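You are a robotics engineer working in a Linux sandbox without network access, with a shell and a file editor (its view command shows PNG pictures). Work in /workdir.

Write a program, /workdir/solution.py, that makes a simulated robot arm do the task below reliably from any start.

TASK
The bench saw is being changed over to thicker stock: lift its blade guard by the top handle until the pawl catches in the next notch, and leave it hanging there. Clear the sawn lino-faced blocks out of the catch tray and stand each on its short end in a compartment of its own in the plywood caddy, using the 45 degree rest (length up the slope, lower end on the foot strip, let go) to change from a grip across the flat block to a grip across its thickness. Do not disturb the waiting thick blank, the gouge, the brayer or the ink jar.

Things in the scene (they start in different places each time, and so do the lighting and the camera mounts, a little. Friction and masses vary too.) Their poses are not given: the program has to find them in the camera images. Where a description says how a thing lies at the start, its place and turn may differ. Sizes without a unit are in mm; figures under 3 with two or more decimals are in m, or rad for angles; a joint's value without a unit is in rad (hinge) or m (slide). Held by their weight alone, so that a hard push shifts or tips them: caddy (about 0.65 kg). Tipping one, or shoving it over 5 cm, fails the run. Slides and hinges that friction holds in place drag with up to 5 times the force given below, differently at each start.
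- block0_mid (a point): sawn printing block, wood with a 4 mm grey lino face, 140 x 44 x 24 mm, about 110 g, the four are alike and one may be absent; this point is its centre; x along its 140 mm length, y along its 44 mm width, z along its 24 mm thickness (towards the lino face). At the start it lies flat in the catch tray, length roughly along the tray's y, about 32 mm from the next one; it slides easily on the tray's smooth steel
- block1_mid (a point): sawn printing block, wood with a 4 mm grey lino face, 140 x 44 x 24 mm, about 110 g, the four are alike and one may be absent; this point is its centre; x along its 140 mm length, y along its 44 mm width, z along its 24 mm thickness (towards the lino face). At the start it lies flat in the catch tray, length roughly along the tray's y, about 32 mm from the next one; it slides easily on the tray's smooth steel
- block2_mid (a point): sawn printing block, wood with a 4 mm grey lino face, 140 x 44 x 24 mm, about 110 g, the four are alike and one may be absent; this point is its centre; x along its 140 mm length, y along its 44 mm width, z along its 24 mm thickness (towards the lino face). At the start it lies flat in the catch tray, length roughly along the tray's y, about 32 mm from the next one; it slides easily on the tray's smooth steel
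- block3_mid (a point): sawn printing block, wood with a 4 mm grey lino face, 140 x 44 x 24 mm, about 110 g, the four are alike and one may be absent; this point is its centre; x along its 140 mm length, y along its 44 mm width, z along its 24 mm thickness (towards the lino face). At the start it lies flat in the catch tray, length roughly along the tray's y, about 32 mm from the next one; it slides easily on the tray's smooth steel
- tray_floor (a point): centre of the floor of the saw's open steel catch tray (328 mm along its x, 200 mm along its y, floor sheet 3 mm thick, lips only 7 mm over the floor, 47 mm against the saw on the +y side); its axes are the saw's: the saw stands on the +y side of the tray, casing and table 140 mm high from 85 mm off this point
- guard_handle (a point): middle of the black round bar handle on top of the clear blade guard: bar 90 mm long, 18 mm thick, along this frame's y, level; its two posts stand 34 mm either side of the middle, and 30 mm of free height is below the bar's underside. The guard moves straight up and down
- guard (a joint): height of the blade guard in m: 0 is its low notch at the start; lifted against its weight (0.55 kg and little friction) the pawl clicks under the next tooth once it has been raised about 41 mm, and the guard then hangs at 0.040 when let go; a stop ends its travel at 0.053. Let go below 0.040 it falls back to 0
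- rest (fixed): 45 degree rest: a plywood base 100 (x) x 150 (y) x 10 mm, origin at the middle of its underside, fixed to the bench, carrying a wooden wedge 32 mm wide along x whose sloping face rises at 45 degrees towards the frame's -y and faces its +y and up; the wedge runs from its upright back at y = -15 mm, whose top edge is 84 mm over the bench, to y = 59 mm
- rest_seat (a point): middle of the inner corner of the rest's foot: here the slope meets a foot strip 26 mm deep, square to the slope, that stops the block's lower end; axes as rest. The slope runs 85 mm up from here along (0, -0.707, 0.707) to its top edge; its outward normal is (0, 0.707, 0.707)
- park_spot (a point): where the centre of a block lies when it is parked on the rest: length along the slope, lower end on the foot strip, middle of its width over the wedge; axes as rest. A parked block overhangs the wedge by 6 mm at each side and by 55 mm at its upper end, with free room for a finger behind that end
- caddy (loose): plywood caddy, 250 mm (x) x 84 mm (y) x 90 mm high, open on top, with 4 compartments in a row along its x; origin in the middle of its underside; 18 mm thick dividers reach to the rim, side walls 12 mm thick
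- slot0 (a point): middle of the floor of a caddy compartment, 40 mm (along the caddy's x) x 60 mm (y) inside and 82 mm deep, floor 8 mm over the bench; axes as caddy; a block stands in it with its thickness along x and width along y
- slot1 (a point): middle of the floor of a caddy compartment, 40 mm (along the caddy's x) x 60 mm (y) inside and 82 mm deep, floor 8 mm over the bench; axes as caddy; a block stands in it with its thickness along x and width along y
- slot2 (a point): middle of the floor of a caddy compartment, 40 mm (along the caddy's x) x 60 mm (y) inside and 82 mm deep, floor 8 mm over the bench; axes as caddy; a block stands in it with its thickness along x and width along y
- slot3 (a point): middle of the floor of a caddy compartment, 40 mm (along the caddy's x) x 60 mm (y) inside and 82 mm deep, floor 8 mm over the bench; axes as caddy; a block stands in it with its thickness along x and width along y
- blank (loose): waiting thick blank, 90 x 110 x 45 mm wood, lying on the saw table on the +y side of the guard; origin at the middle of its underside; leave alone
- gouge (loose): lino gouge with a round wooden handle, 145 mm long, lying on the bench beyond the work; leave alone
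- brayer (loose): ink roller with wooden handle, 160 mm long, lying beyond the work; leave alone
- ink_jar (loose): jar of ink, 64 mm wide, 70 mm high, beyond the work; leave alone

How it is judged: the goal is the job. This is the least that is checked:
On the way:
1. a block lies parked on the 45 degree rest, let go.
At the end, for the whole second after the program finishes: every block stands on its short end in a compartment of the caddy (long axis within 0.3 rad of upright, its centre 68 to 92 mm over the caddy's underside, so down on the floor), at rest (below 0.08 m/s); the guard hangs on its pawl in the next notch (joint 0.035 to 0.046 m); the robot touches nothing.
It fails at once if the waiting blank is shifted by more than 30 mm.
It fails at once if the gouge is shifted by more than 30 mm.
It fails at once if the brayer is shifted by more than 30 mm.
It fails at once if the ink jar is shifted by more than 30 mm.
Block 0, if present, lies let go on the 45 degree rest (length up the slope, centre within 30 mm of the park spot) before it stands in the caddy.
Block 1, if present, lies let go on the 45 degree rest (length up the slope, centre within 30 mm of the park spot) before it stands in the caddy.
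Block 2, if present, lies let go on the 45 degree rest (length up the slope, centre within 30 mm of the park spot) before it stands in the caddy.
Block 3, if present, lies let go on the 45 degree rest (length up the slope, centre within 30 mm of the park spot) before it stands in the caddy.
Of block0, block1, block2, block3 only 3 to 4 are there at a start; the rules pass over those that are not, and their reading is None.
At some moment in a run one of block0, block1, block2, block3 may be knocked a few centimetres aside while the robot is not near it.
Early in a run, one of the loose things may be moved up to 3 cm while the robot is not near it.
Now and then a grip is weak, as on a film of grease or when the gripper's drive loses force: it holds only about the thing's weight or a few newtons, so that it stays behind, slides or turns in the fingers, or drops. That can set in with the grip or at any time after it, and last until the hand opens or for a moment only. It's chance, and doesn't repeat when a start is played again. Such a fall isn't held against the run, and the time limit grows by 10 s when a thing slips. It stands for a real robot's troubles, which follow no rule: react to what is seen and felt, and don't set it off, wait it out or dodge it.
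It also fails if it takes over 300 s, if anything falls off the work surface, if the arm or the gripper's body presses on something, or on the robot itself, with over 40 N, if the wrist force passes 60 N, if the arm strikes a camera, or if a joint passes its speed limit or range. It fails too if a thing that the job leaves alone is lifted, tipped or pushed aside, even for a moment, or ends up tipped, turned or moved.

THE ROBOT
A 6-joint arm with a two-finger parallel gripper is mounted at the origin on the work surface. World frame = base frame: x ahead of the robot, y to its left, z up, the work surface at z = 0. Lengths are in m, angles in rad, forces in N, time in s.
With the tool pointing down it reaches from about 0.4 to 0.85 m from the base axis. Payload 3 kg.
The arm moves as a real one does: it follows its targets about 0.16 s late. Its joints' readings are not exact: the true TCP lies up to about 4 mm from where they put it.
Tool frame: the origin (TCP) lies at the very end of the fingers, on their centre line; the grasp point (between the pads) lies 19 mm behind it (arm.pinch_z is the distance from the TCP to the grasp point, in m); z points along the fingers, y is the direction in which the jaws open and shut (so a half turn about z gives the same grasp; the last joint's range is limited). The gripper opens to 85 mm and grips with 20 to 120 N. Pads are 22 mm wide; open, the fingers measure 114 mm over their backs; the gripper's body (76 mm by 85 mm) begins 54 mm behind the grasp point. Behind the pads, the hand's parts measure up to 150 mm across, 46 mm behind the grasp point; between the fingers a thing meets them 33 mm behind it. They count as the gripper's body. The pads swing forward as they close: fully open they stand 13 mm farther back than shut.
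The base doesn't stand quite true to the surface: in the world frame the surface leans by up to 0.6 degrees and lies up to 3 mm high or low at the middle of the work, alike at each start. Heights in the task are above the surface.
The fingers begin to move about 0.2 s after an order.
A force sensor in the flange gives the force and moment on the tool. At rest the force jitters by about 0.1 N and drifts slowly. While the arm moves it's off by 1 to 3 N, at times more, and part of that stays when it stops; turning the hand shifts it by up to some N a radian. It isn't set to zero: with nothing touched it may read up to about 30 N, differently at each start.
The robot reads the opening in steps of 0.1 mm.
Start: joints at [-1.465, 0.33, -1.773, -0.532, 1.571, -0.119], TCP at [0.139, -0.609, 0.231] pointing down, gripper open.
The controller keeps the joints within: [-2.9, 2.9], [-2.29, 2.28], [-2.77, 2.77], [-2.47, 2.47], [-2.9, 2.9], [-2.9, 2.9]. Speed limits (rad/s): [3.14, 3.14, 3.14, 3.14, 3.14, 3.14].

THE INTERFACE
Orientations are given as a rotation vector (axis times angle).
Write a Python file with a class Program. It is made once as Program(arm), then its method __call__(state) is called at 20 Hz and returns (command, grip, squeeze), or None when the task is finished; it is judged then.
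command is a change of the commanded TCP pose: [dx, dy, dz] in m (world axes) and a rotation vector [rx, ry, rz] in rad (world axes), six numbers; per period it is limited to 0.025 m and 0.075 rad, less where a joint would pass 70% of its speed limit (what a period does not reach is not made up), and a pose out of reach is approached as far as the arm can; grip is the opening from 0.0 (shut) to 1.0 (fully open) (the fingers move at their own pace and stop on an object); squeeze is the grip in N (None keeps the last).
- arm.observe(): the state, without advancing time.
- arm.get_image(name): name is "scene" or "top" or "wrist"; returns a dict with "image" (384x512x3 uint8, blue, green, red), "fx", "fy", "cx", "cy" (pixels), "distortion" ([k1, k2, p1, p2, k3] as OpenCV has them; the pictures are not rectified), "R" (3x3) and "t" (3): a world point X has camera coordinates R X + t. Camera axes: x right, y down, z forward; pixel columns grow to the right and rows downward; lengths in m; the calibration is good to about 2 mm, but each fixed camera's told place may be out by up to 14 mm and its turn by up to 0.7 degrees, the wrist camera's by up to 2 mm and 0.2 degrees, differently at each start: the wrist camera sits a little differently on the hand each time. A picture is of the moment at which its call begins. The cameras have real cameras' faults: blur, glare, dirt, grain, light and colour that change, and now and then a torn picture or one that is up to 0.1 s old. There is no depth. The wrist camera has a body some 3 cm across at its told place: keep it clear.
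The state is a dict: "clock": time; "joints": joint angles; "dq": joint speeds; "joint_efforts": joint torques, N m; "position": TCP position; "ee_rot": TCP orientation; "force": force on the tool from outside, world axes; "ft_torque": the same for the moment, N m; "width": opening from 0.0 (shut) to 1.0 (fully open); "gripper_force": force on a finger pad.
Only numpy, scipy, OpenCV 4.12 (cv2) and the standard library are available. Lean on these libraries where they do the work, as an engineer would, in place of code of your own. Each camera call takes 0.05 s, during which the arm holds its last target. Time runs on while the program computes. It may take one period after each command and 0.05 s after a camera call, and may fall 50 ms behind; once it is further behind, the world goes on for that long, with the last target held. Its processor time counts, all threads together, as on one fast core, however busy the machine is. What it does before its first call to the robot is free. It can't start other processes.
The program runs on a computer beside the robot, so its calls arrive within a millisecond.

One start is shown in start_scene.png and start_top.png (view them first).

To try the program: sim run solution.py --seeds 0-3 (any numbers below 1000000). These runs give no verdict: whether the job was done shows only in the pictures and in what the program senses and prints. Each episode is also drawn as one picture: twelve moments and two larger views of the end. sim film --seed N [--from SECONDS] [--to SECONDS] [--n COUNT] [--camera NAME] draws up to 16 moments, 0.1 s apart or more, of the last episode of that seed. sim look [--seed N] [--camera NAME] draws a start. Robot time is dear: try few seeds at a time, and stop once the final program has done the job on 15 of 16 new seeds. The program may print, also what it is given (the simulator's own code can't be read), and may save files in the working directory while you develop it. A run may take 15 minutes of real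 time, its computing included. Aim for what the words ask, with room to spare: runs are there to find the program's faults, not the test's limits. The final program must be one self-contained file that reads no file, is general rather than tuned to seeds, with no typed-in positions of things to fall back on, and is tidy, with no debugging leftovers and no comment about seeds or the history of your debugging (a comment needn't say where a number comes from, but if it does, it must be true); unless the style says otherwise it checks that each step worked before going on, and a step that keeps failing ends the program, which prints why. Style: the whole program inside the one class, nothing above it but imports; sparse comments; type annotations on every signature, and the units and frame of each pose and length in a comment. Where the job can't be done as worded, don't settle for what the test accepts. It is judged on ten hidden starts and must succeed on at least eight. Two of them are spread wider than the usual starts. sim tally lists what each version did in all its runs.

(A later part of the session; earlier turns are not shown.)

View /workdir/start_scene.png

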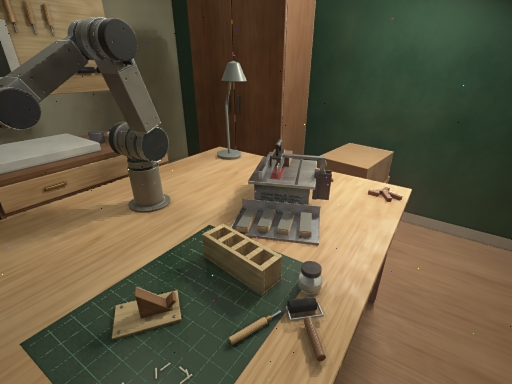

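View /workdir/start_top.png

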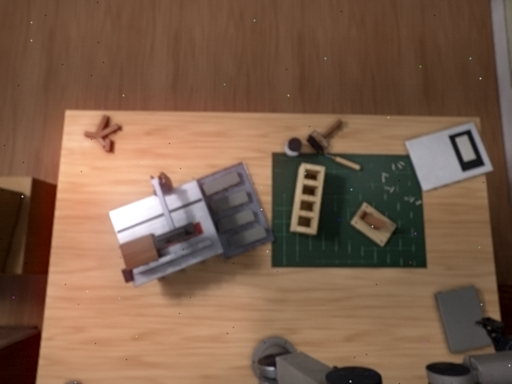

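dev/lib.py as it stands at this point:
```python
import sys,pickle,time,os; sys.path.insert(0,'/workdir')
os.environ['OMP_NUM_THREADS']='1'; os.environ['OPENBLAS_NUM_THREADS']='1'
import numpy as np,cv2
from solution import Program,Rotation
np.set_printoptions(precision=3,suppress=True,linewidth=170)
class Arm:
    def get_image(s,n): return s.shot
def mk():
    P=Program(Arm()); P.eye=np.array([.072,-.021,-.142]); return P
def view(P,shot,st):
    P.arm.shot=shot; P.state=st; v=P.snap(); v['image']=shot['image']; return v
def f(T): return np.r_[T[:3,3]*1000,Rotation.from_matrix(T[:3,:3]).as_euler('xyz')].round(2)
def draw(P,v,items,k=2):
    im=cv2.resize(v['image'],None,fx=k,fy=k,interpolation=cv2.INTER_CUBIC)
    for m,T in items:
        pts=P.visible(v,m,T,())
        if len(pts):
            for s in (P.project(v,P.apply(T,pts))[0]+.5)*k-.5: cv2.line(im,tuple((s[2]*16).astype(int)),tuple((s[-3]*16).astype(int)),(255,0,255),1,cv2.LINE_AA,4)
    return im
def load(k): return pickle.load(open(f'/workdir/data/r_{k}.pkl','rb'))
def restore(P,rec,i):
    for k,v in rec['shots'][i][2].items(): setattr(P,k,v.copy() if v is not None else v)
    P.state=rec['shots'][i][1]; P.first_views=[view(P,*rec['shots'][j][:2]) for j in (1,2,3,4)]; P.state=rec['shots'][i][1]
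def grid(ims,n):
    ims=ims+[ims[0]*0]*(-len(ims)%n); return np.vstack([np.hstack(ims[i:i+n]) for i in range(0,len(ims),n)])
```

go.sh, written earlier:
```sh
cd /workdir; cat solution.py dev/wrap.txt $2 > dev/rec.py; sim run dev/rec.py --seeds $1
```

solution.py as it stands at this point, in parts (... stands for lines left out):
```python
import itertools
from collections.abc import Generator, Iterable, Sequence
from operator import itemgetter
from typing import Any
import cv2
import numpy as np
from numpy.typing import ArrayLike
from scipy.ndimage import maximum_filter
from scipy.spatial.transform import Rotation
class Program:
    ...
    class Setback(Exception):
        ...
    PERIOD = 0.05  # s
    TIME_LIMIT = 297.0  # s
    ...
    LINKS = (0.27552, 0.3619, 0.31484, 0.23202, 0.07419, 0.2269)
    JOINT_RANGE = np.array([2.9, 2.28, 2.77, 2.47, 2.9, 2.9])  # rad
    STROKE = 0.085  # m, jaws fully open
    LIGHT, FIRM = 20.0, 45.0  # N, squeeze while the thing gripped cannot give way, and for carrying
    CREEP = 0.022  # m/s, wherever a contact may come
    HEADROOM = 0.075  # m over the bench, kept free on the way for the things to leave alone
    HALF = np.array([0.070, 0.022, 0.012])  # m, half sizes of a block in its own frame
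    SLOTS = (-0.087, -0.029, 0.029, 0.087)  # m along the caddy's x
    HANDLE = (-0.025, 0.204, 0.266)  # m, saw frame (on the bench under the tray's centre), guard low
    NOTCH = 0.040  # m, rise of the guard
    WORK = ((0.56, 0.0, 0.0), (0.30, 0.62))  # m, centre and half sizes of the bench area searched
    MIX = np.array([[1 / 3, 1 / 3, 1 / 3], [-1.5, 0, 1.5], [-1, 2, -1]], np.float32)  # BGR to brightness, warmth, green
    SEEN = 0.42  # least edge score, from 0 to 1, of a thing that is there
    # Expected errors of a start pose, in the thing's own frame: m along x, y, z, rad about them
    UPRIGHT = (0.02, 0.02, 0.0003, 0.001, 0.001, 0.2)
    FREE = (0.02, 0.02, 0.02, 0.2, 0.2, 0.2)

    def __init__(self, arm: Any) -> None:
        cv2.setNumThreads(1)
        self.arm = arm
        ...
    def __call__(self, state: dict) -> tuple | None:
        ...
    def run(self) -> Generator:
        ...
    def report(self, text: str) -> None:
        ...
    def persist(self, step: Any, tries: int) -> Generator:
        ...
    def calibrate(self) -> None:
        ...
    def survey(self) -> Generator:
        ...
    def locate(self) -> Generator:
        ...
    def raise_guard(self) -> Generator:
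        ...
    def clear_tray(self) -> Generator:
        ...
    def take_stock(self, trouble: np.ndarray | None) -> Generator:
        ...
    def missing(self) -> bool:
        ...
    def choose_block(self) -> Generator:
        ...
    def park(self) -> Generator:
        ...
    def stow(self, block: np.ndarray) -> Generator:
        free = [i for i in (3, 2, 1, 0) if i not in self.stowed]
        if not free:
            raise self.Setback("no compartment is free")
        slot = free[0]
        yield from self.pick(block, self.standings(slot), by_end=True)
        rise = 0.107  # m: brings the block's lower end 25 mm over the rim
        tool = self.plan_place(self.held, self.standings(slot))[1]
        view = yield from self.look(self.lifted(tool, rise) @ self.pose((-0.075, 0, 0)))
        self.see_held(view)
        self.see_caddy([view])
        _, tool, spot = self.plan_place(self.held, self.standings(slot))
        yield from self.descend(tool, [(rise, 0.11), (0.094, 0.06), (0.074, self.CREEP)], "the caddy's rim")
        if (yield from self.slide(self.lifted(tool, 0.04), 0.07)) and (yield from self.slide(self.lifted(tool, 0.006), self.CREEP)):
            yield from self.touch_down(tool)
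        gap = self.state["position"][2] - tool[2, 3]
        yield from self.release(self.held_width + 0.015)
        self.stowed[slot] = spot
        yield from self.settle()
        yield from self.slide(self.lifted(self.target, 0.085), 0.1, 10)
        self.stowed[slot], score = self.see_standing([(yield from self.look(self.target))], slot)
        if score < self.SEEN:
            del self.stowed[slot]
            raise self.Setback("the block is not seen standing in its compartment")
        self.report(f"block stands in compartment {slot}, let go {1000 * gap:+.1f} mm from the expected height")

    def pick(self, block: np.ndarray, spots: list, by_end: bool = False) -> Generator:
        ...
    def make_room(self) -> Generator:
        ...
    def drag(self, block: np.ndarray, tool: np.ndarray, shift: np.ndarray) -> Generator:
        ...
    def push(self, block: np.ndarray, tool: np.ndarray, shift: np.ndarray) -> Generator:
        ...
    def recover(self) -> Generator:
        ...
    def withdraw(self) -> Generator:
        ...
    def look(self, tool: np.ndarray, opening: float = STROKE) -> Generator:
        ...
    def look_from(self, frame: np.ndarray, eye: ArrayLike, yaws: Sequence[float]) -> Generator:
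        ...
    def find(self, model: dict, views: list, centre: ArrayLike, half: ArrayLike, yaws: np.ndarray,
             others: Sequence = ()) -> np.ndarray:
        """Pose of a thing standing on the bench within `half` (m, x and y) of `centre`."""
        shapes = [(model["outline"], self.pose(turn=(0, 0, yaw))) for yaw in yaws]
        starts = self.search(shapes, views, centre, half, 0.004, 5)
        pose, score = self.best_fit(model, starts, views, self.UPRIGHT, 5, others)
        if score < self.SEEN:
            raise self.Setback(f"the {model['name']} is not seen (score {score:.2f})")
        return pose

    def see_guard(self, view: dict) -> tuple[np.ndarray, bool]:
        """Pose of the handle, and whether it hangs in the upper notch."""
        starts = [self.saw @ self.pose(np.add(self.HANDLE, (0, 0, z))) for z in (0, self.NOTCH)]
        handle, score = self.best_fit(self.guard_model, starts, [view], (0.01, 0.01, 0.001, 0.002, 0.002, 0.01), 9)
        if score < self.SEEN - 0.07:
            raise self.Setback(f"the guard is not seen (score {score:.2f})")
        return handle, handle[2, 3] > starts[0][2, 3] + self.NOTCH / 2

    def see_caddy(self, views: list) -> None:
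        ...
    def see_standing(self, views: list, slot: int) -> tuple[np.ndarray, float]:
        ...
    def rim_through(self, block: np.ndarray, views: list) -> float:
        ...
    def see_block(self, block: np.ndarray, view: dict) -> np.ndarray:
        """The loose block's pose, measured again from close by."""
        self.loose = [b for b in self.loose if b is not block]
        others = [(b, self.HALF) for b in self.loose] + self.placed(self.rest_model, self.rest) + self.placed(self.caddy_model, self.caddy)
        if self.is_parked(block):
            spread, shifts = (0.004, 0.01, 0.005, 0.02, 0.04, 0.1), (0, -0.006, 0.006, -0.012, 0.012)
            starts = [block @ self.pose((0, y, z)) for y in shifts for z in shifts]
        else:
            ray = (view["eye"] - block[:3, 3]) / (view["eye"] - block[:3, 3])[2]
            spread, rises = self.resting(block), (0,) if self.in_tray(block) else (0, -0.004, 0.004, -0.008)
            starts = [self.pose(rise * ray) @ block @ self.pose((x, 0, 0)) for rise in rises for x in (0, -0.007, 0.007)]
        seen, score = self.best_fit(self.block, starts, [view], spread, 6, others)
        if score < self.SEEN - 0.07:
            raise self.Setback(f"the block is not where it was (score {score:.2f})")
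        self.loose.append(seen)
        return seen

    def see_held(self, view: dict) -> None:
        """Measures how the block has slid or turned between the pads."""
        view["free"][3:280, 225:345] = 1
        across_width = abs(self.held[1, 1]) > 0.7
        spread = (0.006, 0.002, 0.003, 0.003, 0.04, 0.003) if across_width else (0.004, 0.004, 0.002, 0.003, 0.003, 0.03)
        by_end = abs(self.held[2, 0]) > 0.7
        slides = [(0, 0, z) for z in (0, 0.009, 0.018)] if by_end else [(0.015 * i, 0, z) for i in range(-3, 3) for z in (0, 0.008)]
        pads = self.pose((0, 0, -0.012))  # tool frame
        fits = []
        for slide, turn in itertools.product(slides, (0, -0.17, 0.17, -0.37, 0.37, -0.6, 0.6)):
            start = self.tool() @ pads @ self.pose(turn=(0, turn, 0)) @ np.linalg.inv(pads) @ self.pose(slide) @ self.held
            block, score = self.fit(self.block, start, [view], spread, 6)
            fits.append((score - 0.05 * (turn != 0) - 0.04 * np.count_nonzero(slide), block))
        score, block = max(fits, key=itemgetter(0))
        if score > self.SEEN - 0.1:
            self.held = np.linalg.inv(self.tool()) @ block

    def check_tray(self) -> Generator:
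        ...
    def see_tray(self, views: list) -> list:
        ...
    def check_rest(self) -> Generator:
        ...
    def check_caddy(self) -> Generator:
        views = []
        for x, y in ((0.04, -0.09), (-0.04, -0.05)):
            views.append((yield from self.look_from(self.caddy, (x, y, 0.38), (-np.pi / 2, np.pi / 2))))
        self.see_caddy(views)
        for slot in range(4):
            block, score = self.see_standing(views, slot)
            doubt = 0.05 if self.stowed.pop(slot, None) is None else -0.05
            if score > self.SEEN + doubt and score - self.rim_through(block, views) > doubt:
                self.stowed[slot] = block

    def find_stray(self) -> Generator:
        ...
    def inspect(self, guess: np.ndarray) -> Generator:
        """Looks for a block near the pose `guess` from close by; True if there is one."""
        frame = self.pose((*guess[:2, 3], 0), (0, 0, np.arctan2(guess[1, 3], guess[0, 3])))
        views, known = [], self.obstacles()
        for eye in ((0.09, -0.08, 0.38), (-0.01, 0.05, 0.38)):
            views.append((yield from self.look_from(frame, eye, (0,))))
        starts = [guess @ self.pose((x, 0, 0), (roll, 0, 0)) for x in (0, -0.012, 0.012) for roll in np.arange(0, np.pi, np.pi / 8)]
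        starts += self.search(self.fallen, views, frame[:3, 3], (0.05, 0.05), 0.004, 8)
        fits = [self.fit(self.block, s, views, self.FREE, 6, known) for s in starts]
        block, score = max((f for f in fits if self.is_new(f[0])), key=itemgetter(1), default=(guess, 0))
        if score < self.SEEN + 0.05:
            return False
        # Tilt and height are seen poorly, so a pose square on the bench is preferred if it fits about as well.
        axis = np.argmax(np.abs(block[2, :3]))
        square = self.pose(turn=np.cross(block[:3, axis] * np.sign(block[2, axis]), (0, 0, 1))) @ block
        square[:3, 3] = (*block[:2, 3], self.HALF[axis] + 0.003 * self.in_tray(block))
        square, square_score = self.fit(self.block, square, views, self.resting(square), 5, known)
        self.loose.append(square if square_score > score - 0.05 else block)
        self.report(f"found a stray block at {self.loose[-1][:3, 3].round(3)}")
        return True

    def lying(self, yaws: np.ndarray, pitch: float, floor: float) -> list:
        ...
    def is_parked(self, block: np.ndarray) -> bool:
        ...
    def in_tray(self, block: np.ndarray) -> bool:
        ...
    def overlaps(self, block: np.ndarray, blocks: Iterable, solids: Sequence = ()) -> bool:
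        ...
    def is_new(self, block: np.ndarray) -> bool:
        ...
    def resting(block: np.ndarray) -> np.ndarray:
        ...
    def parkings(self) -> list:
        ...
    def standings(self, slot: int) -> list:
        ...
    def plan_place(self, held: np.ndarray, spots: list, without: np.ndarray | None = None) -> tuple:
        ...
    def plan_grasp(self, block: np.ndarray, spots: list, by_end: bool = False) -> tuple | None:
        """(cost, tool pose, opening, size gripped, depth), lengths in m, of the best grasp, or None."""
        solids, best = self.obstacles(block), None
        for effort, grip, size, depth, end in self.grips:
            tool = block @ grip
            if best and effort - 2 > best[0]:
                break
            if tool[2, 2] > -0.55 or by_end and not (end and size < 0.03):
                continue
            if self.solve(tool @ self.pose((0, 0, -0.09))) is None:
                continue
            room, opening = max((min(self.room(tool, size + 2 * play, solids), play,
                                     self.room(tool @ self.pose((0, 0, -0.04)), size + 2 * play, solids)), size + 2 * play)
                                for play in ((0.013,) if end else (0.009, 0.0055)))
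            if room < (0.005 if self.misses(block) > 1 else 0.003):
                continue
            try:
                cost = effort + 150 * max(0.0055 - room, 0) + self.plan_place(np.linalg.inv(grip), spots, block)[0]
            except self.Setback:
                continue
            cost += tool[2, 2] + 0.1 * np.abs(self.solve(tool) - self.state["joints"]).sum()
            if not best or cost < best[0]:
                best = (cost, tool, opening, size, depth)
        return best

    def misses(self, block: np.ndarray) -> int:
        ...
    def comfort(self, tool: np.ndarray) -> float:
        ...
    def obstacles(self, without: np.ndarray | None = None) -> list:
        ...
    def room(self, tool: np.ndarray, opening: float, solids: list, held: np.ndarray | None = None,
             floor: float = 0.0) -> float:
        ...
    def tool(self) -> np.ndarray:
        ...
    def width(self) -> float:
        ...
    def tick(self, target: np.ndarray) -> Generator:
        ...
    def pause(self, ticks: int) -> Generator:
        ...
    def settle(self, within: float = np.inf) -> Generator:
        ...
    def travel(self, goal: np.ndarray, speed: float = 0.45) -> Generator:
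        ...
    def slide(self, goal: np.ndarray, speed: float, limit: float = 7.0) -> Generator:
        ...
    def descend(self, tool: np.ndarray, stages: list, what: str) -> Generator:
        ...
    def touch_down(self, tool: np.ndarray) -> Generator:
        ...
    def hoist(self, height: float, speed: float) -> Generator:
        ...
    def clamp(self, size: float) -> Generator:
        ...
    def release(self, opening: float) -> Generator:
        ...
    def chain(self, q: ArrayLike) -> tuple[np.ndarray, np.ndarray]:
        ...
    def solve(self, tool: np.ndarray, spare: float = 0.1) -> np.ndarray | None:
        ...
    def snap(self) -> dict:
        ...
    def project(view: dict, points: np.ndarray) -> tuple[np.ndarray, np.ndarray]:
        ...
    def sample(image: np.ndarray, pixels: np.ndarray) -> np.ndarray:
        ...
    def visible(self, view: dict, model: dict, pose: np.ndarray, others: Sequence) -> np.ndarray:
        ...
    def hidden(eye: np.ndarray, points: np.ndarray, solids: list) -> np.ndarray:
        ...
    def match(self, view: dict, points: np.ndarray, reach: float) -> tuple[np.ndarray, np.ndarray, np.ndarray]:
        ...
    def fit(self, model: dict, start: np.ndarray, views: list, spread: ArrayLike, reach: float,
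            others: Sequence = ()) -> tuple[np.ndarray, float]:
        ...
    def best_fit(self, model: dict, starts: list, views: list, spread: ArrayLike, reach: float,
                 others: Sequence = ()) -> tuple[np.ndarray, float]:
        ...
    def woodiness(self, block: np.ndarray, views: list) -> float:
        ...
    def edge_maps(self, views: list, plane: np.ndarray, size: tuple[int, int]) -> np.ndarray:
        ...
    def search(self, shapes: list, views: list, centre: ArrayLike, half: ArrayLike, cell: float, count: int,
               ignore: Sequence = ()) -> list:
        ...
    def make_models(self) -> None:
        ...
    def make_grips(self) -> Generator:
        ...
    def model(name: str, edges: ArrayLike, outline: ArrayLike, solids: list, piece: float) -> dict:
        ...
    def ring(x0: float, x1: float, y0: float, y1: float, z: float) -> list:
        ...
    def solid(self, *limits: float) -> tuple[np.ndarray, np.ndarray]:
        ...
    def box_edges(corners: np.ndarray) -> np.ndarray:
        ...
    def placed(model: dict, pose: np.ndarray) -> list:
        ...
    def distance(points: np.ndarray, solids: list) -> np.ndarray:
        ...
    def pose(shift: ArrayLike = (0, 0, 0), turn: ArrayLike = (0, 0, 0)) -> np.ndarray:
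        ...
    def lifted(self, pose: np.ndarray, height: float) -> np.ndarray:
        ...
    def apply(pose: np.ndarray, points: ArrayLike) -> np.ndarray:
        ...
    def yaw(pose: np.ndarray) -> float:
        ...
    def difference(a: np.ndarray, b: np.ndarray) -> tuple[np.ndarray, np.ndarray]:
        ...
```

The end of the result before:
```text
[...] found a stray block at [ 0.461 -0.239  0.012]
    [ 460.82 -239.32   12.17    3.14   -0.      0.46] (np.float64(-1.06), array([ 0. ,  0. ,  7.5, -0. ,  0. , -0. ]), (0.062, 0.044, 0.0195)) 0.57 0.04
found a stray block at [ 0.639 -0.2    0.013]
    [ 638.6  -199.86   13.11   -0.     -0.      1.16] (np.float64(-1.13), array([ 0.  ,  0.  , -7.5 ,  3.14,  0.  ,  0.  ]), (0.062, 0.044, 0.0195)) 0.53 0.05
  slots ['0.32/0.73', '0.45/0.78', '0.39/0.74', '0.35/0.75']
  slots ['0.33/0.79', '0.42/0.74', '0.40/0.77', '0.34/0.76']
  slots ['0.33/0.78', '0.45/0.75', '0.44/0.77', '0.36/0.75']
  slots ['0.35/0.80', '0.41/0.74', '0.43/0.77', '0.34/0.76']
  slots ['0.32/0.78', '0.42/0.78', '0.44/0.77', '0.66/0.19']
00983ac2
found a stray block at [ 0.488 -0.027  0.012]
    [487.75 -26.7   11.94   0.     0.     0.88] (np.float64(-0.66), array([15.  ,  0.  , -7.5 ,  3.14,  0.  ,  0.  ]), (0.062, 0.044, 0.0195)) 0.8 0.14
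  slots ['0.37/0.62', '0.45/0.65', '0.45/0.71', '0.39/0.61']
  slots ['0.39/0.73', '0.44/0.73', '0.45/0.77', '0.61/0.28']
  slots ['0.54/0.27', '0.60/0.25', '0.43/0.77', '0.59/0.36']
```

```bash
cd /workdir; cat > dev/t15.py <<'E'
from lib import *
P=mk(); rec=load('00051a68')
ids=list(dict.fromkeys(tuple(x[2]) for x in rec['fits'] if x[0]=='find_stray' and len(x[2])==2))[2]
b=max([x for x in rec['fits'] if tuple(x[2])==ids and x[0]=='find_stray'],key=lambda x:x[5])[4]
restore(P,rec,ids[0]); P.loose=[b]; print(f(b),f(np.linalg.inv(P.rest)@b),f(np.linalg.inv(P.caddy)@b))
S=P.obstacles(b)
lev=P.pose((*b[:2,3],.014),(0,0,P.yaw(b)))
for B in (b,lev):
    L=[]
    for e,g,size,d,end in P.grips:
        t=B@g
        if t[2,2]<-.55: L.append((P.room(t,size+.011,S),P.room(t,size+.011,[]),P.room(t,size+.011,P.placed(P.caddy_model,P.caddy),None,-1),P.room(t,size+.011,P.placed(P.rest_model,P.rest),None,-1),f(g)))
    for l in sorted(L,key=lambda l:-l[0])[:5]: print(np.round(l[:4],4),l[4])
cv2.imwrite('m.png',np.hstack([draw(P,view(P,*rec['shots'][i][:2]),[(P.block,b)],2)[:560] for i in ids]))
E
python3 dev/t15.py
```

View /workdir/m.png

```text
[ 493.62 -223.7    16.26    0.32    0.02   -0.7 ] [ 14.9  -89.2   12.07   0.32   0.02   0.03] [-18.92 101.25  15.1    0.32   0.02  -0.55]
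[0.008 0.008 0.01  0.016] [-47.28  -0.     1.34   3.14  -0.25   0.  ]
[0.005 0.005 0.01  0.012] [-46.41  -0.    -2.05   3.14  -0.25   0.  ]
[0.001 0.001 0.002 0.009] [-50.    -0.    -7.5    3.14   0.     0.  ]
[0.001 0.004 0.001 0.012] [-28.41  -0.    -2.05   3.14  -0.25   0.  ]
[0.001 0.008 0.001 0.015] [-29.28  -0.     1.34   3.14  -0.25   0.  ]
[0.004 0.018 0.024 0.004] [-50.    -0.     1.     3.14   0.     0.  ]
[0.004 0.018 0.015 0.004] [-32.    -0.     1.     3.14   0.     0.  ]
[0.004 0.018 0.007 0.004] [-15.    -0.     1.     3.14   0.     0.  ]
[0.003 0.017 0.034 0.003] [-47.28  -0.     1.34   3.14  -0.25   0.  ]
[0.003 0.017 0.014 0.003] [-52.72  -0.     1.34   3.14   0.25   0.  ]
```

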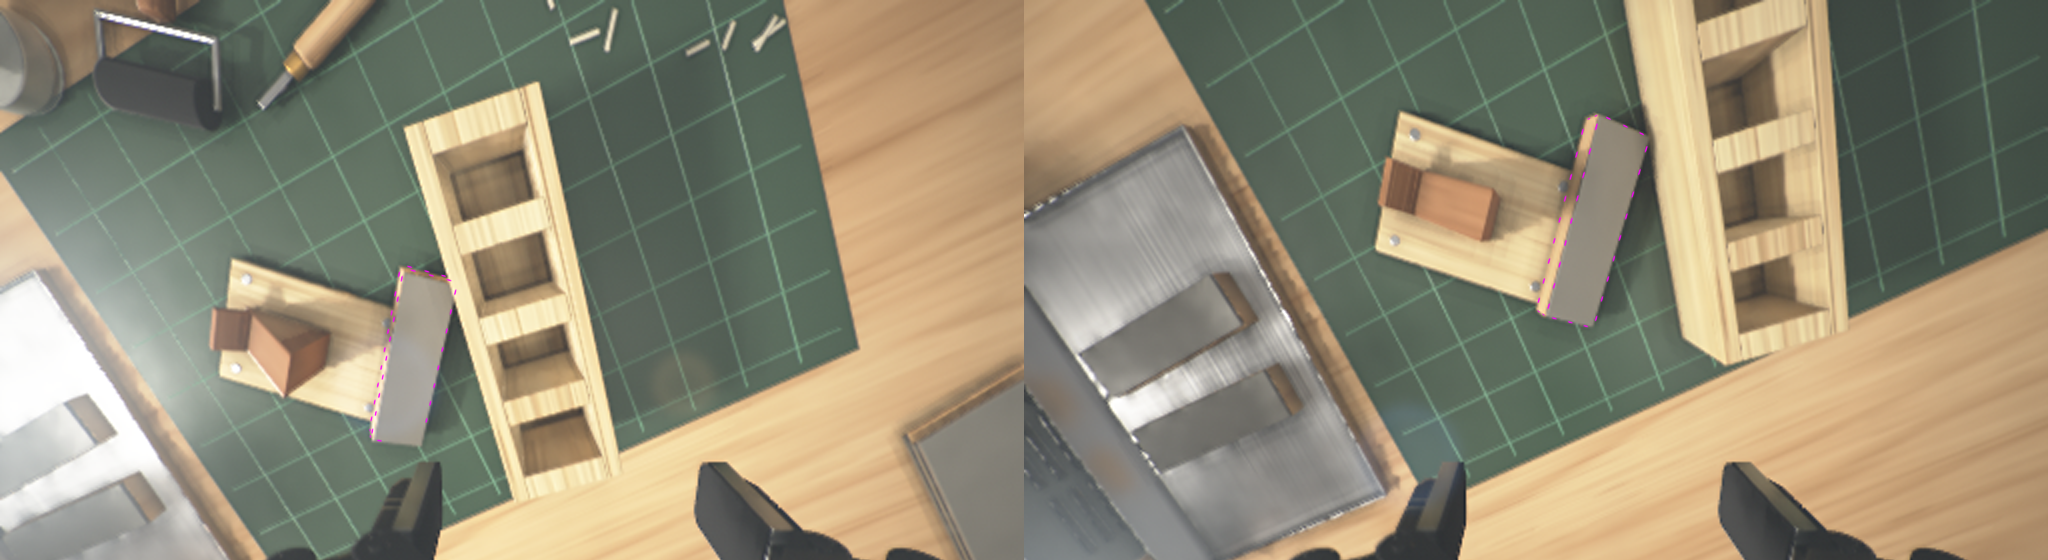

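```bash
cd /workdir; python3 - <<'E'
s=open('solution.py').read()
def rep(a,b,new):
    global s
    i=s.index(a); j=s.index(b,i); s=s[:i]+new+s[j:]
def sub(a,new):
    global s
    assert s.count(a)==1,(a,s.count(a)); s=s.replace(a,new)
sub("""        square, square_score = self.fit(self.block, square, views, self.resting(square), 5, known)
        self.loose.append(square if square_score > score - 0.05 else block)
""","""        square, square_score = self.fit(self.block, square, views, self.resting(square), 5, known)
        lowest = self.apply(block, self.corners)[:, 2].min()
        self.loose.append(square if square_score > score - 0.06 else self.lifted(block, -lowest * (lowest < 0.007)))
""")
sub("""        self.loose.append(seen)
        return seen""","""        seen = self.lifted(seen, max(-0.001 - self.apply(seen, self.corners)[:, 2].min(), 0))
        self.loose.append(seen)
        return seen""")
sub("""            doubt = 0.05 if self.stowed.pop(slot, None) is None else -0.05
            if score > self.SEEN + doubt and score - self.rim_through(block, views) > doubt:""","""            doubt = 0.05 if self.stowed.pop(slot, None) is None else -0.05
            if score > self.FAINT and score - self.rim_through(block, views) > doubt:""")
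sub("""        if score < self.SEEN:
            del self.stowed""","""        if score < self.FAINT:
            del self.stowed""")
s=s.replace("self.SEEN - 0.07","self.FAINT").replace("self.SEEN - 0.1:","self.FAINT:")
sub("    SEEN = 0.42  # least edge score, from 0 to 1, of a thing that is there\n","    SEEN, FAINT = 0.42, 0.35  # least edge score (0 to 1) of a thing searched for, and of one expected\n")
sub("""            if self.solve(tool @ self.pose((0, 0, -0.09))) is None:""","""            if self.room(tool @ self.pose((0, 0, -0.09)), size + 0.018, solids) < 0.008:""")
open('solution.py','w').write(s)
E
sed -i 's/^NS, NE = 2, 2/NS, NE = 1, 1/' dev/inj.txt
cat > dev/hem.txt <<'E'

Rec = Program
class Program(Rec):
    """Pushes two tray blocks together first, to exercise the dragging."""
    def clear_tray(s):
        yield from s.check_tray()
        for k in range(2):
            B = sorted(s.loose, key=lambda b: (np.linalg.inv(s.saw) @ b)[0, 3]); X = [(np.linalg.inv(s.saw) @ b)[0, 3] for b in B]
            print(np.round(X, 3))
            if k == 0: i = int(np.argmin(np.diff(X)))
            b = B[i]; way = s.pose((*b[:2, 3], 0), (0, 0, s.yaw(s.saw) - np.pi / 2))
            tool = way @ s.pose((0, -0.016, b[2, 3] + .012), (-0.1, 0, 0)) @ s.down
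            yield from s.drag(b, tool, 0.022 * way[:3, 1])
        print([round((np.linalg.inv(s.saw) @ b)[0, 3], 3) for b in s.loose])
        yield from Rec.clear_tray(s)
E
bash dev/go.sh 5-6 dev/hem.txt; bash dev/go.sh 7-10 dev/inj.txt
```

```text
seed 5: ran (163.05 s, 4.05 s of it while the program computed)
  peaks (forces smoothed over 0.04 s; joint_speed as a share of its limit): {'wrist_N': 48.05, 'joint_speed': 0.55}
  printed:
      17.6 s  guard hangs in the next notch
    [-0.038  0.039  0.111]
    [-0.038  0.054  0.111]
    [np.float64(-0.038), np.float64(0.068)]
      49.0 s  unexpected contact at the block
      70.5 s  block let go on the rest, -8.1 mm from the expected height
      87.6 s  block stands in compartment 3, let go -0.9 mm from the expected height
     104.3 s  block let go on the rest, -3.7 mm from the expected height
     121.4 s  block stands in compartment 2, let go -1.4 mm from the expected height
     136.8 s  block let go on the rest, -3.7 mm from the expected height
     154.0 s  block stands in compartment 1, let go -1.7 mm from the expected height
     161.2 s  done: guard raised, 3 blocks in the caddy
    rec 001a3d9c
seed 6: ran (208.5 s, 5.0 s of it while the program computed)
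  peaks (forces smoothed over 0.04 s; joint_speed as a share of its limit): {'wrist_N': 24.44, 'joint_speed': 0.44}
  printed:
      17.9 s  guard hangs in the next notch
    [-0.111 -0.039]
    [-0.102 -0.039  0.113]
    [np.float64(-0.044), np.float64(0.108), np.float64(-0.095)]
      58.9 s  block let go on the rest, +4.1 mm from the expected height
      75.4 s  block stands in compartment 3, let go +4.6 mm from the expected height
      79.7 s  shifting a hemmed-in block by 22 mm
      91.3 s  shifting a hemmed-in block by 22 mm
     114.7 s  block let go on the rest, +3.3 mm from the expected height
     131.8 s  block stands in compartment 2, let go +1.0 mm from the expected height
     148.1 s  block let go on the rest, +3.3 mm from the expected height
     165.1 s  block stands in compartment 1, let go +0.3 mm from the expected height
     181.4 s  block let go on the rest, -3.3 mm from the expected height
     198.4 s  block stands in compartment 0, let go -0.9 mm from the expected height
     206.5 s  done: guard raised, 4 blocks in the caddy
    rec 003ec33a
seed 5 drawn, picture: /workdir/pics/film_18_5.png
seed 6 drawn, picture: /workdir/pics/film_18_6.png
2 run
seed 7: ran (205.15 s, 12.55 s of it while the program computed)
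  peaks (forces smoothed over 0.04 s; joint_speed as a share of its limit): {'wrist_N': 56.66, 'joint_speed': 0.55}
  printed:
      18.1 s  guard hangs in the next notch
      29.4 s  INJECT drop side at [ 0.509 -0.149  0.148]
      30.0 s  the block slipped out of the fingers
      43.0 s  INJECT drop end at [ 0.512 -0.245  0.237]
      43.7 s  the block slipped out of the fingers
      70.0 s  found a stray block at [ 0.599 -0.2    0.021]
      83.3 s  block let go on the rest, +0.0 mm from the expected height
      90.9 s  the grip is too weak to carry the block
     111.0 s  block stands in compartment 3, let go -2.6 mm from the expected height
     118.4 s  unexpected contact at the block
     143.6 s  found a stray block at [0.465 0.411 0.116]
     148.9 s  unexpected contact at the block
     162.6 s  unexpected contact at the block
     175.7 s  unexpected contact at the block
     188.6 s  unexpected contact at the block
     201.6 s  unexpected contact at the block
     203.6 s  giving up: 6 setbacks in a row, the last being: unexpected contact at the block
    rec 002386a4
seed 8: ran (213.44 s, 10.94 s of it while the program computed)
  peaks (forces smoothed over 0.04 s; joint_speed as a share of its limit): {'wrist_N': 30.98, 'joint_speed': 0.55}
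  printed:
      18.2 s  guard hangs in the next notch
      30.0 s  INJECT drop side at [ 0.481 -0.153  0.144]
      30.6 s  the block slipped out of the fingers
      43.0 s  INJECT drop end at [ 0.477 -0.203  0.23 ]
      43.7 s  the block slipped out of the fingers
      69.3 s  found a stray block at [ 0.607 -0.195  0.012]
      81.6 s  block let go on the rest, +2.6 mm from the expected height
      93.4 s  unexpected contact at the caddy's rim
      98.5 s  block let go on the rest, +14.4 mm from the expected height
     119.5 s  block stands in compartment 3, let go -1.2 mm from the expected height
     135.3 s  block let go on the rest, -1.1 mm from the expected height
     152.5 s  block stands in compartment 2, let go -1.1 mm from the expected height
     172.8 s  found a stray block at [0.576 0.141 0.015]
     186.9 s  block let go on the rest, -6.8 mm from the expected height
     204.2 s  block stands in compartment 1, let go -1.8 mm from the expected height
     211.6 s  done: guard raised, 3 blocks in the caddy
    rec 0003dbe3
seed 9: ran (215.12 s, 8.22 s of it while the program computed)
  peaks (forces smoothed over 0.04 s; joint_speed as a share of its limit): {'wrist_N': 24.55, 'joint_speed': 0.56}
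  printed:
      18.5 s  guard hangs in the next notch
      30.5 s  INJECT drop side at [ 0.475 -0.393  0.143]
      31.2 s  the block slipped out of the fingers
      58.2 s  found a stray block at [ 0.529 -0.438  0.014]
      72.0 s  block let go on the rest, +1.7 mm from the expected height
      79.4 s  INJECT drop end at [ 0.472 -0.404  0.199]
      80.0 s  the block slipped out of the fingers
     103.1 s  block stands in compartment 3, let go -1.8 mm from the expected height
     121.9 s  block let go on the rest, -8.0 mm from the expected height
     139.1 s  block stands in compartment 2, let go -1.7 mm from the expected height
     155.7 s  block let go on the rest, -5.1 mm from the expected height
     173.2 s  block stands in compartment 1, let go -8.2 mm from the expected height
     190.0 s  block let go on the rest, -5.3 mm from the expected height
     207.1 s  block stands in compartment 0, let go -1.3 mm from the expected height
     213.2 s  done: guard raised, 4 blocks in the caddy
    rec 00406e89
seed 10: ran (190.77 s, 6.33 s of it while the program computed)
  peaks (forces smoothed over 0.04 s; joint_speed as a share of its limit): {'wrist_N': 24.09, 'joint_speed': 0.56}
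  printed:
      18.3 s  guard hangs in the next notch
      25.3 s  unexpected contact at the block
      38.1 s  INJECT drop side at [ 0.494 -0.152  0.148]
      38.7 s  the block slipped out of the fingers
      50.7 s  INJECT drop end at [ 0.482 -0.167  0.196]
      51.4 s  the block slipped out of the fingers
      72.7 s  block let go on the rest, -6.0 mm from the expected height
      89.6 s  block stands in compartment 3, let go -0.6 mm from the expected height
      93.9 s  shifting a hemmed-in block by 22 mm
     105.6 s  shifting a hemmed-in block by 22 mm
     129.7 s  block let go on the rest, -8.3 mm from the expected height
     146.8 s  block stands in compartment 2, let go -1.2 mm from the expected height
     163.3 s  block let go on the rest, -3.4 mm from the expected height
     180.5 s  block stands in compartment 1, let go -1.2 mm from the expected height
     188.8 s  done: guard raised, 3 blocks in the caddy
    rec 002c7a19
seed 7 drawn, picture: /workdir/pics/film_22_7.png
seed 8 drawn, picture: /workdir/pics/film_22_8.png
seed 9 drawn, picture: /workdir/pics/film_22_9.png
seed 10 drawn, picture: /workdir/pics/film_22_10.png
4 run
```

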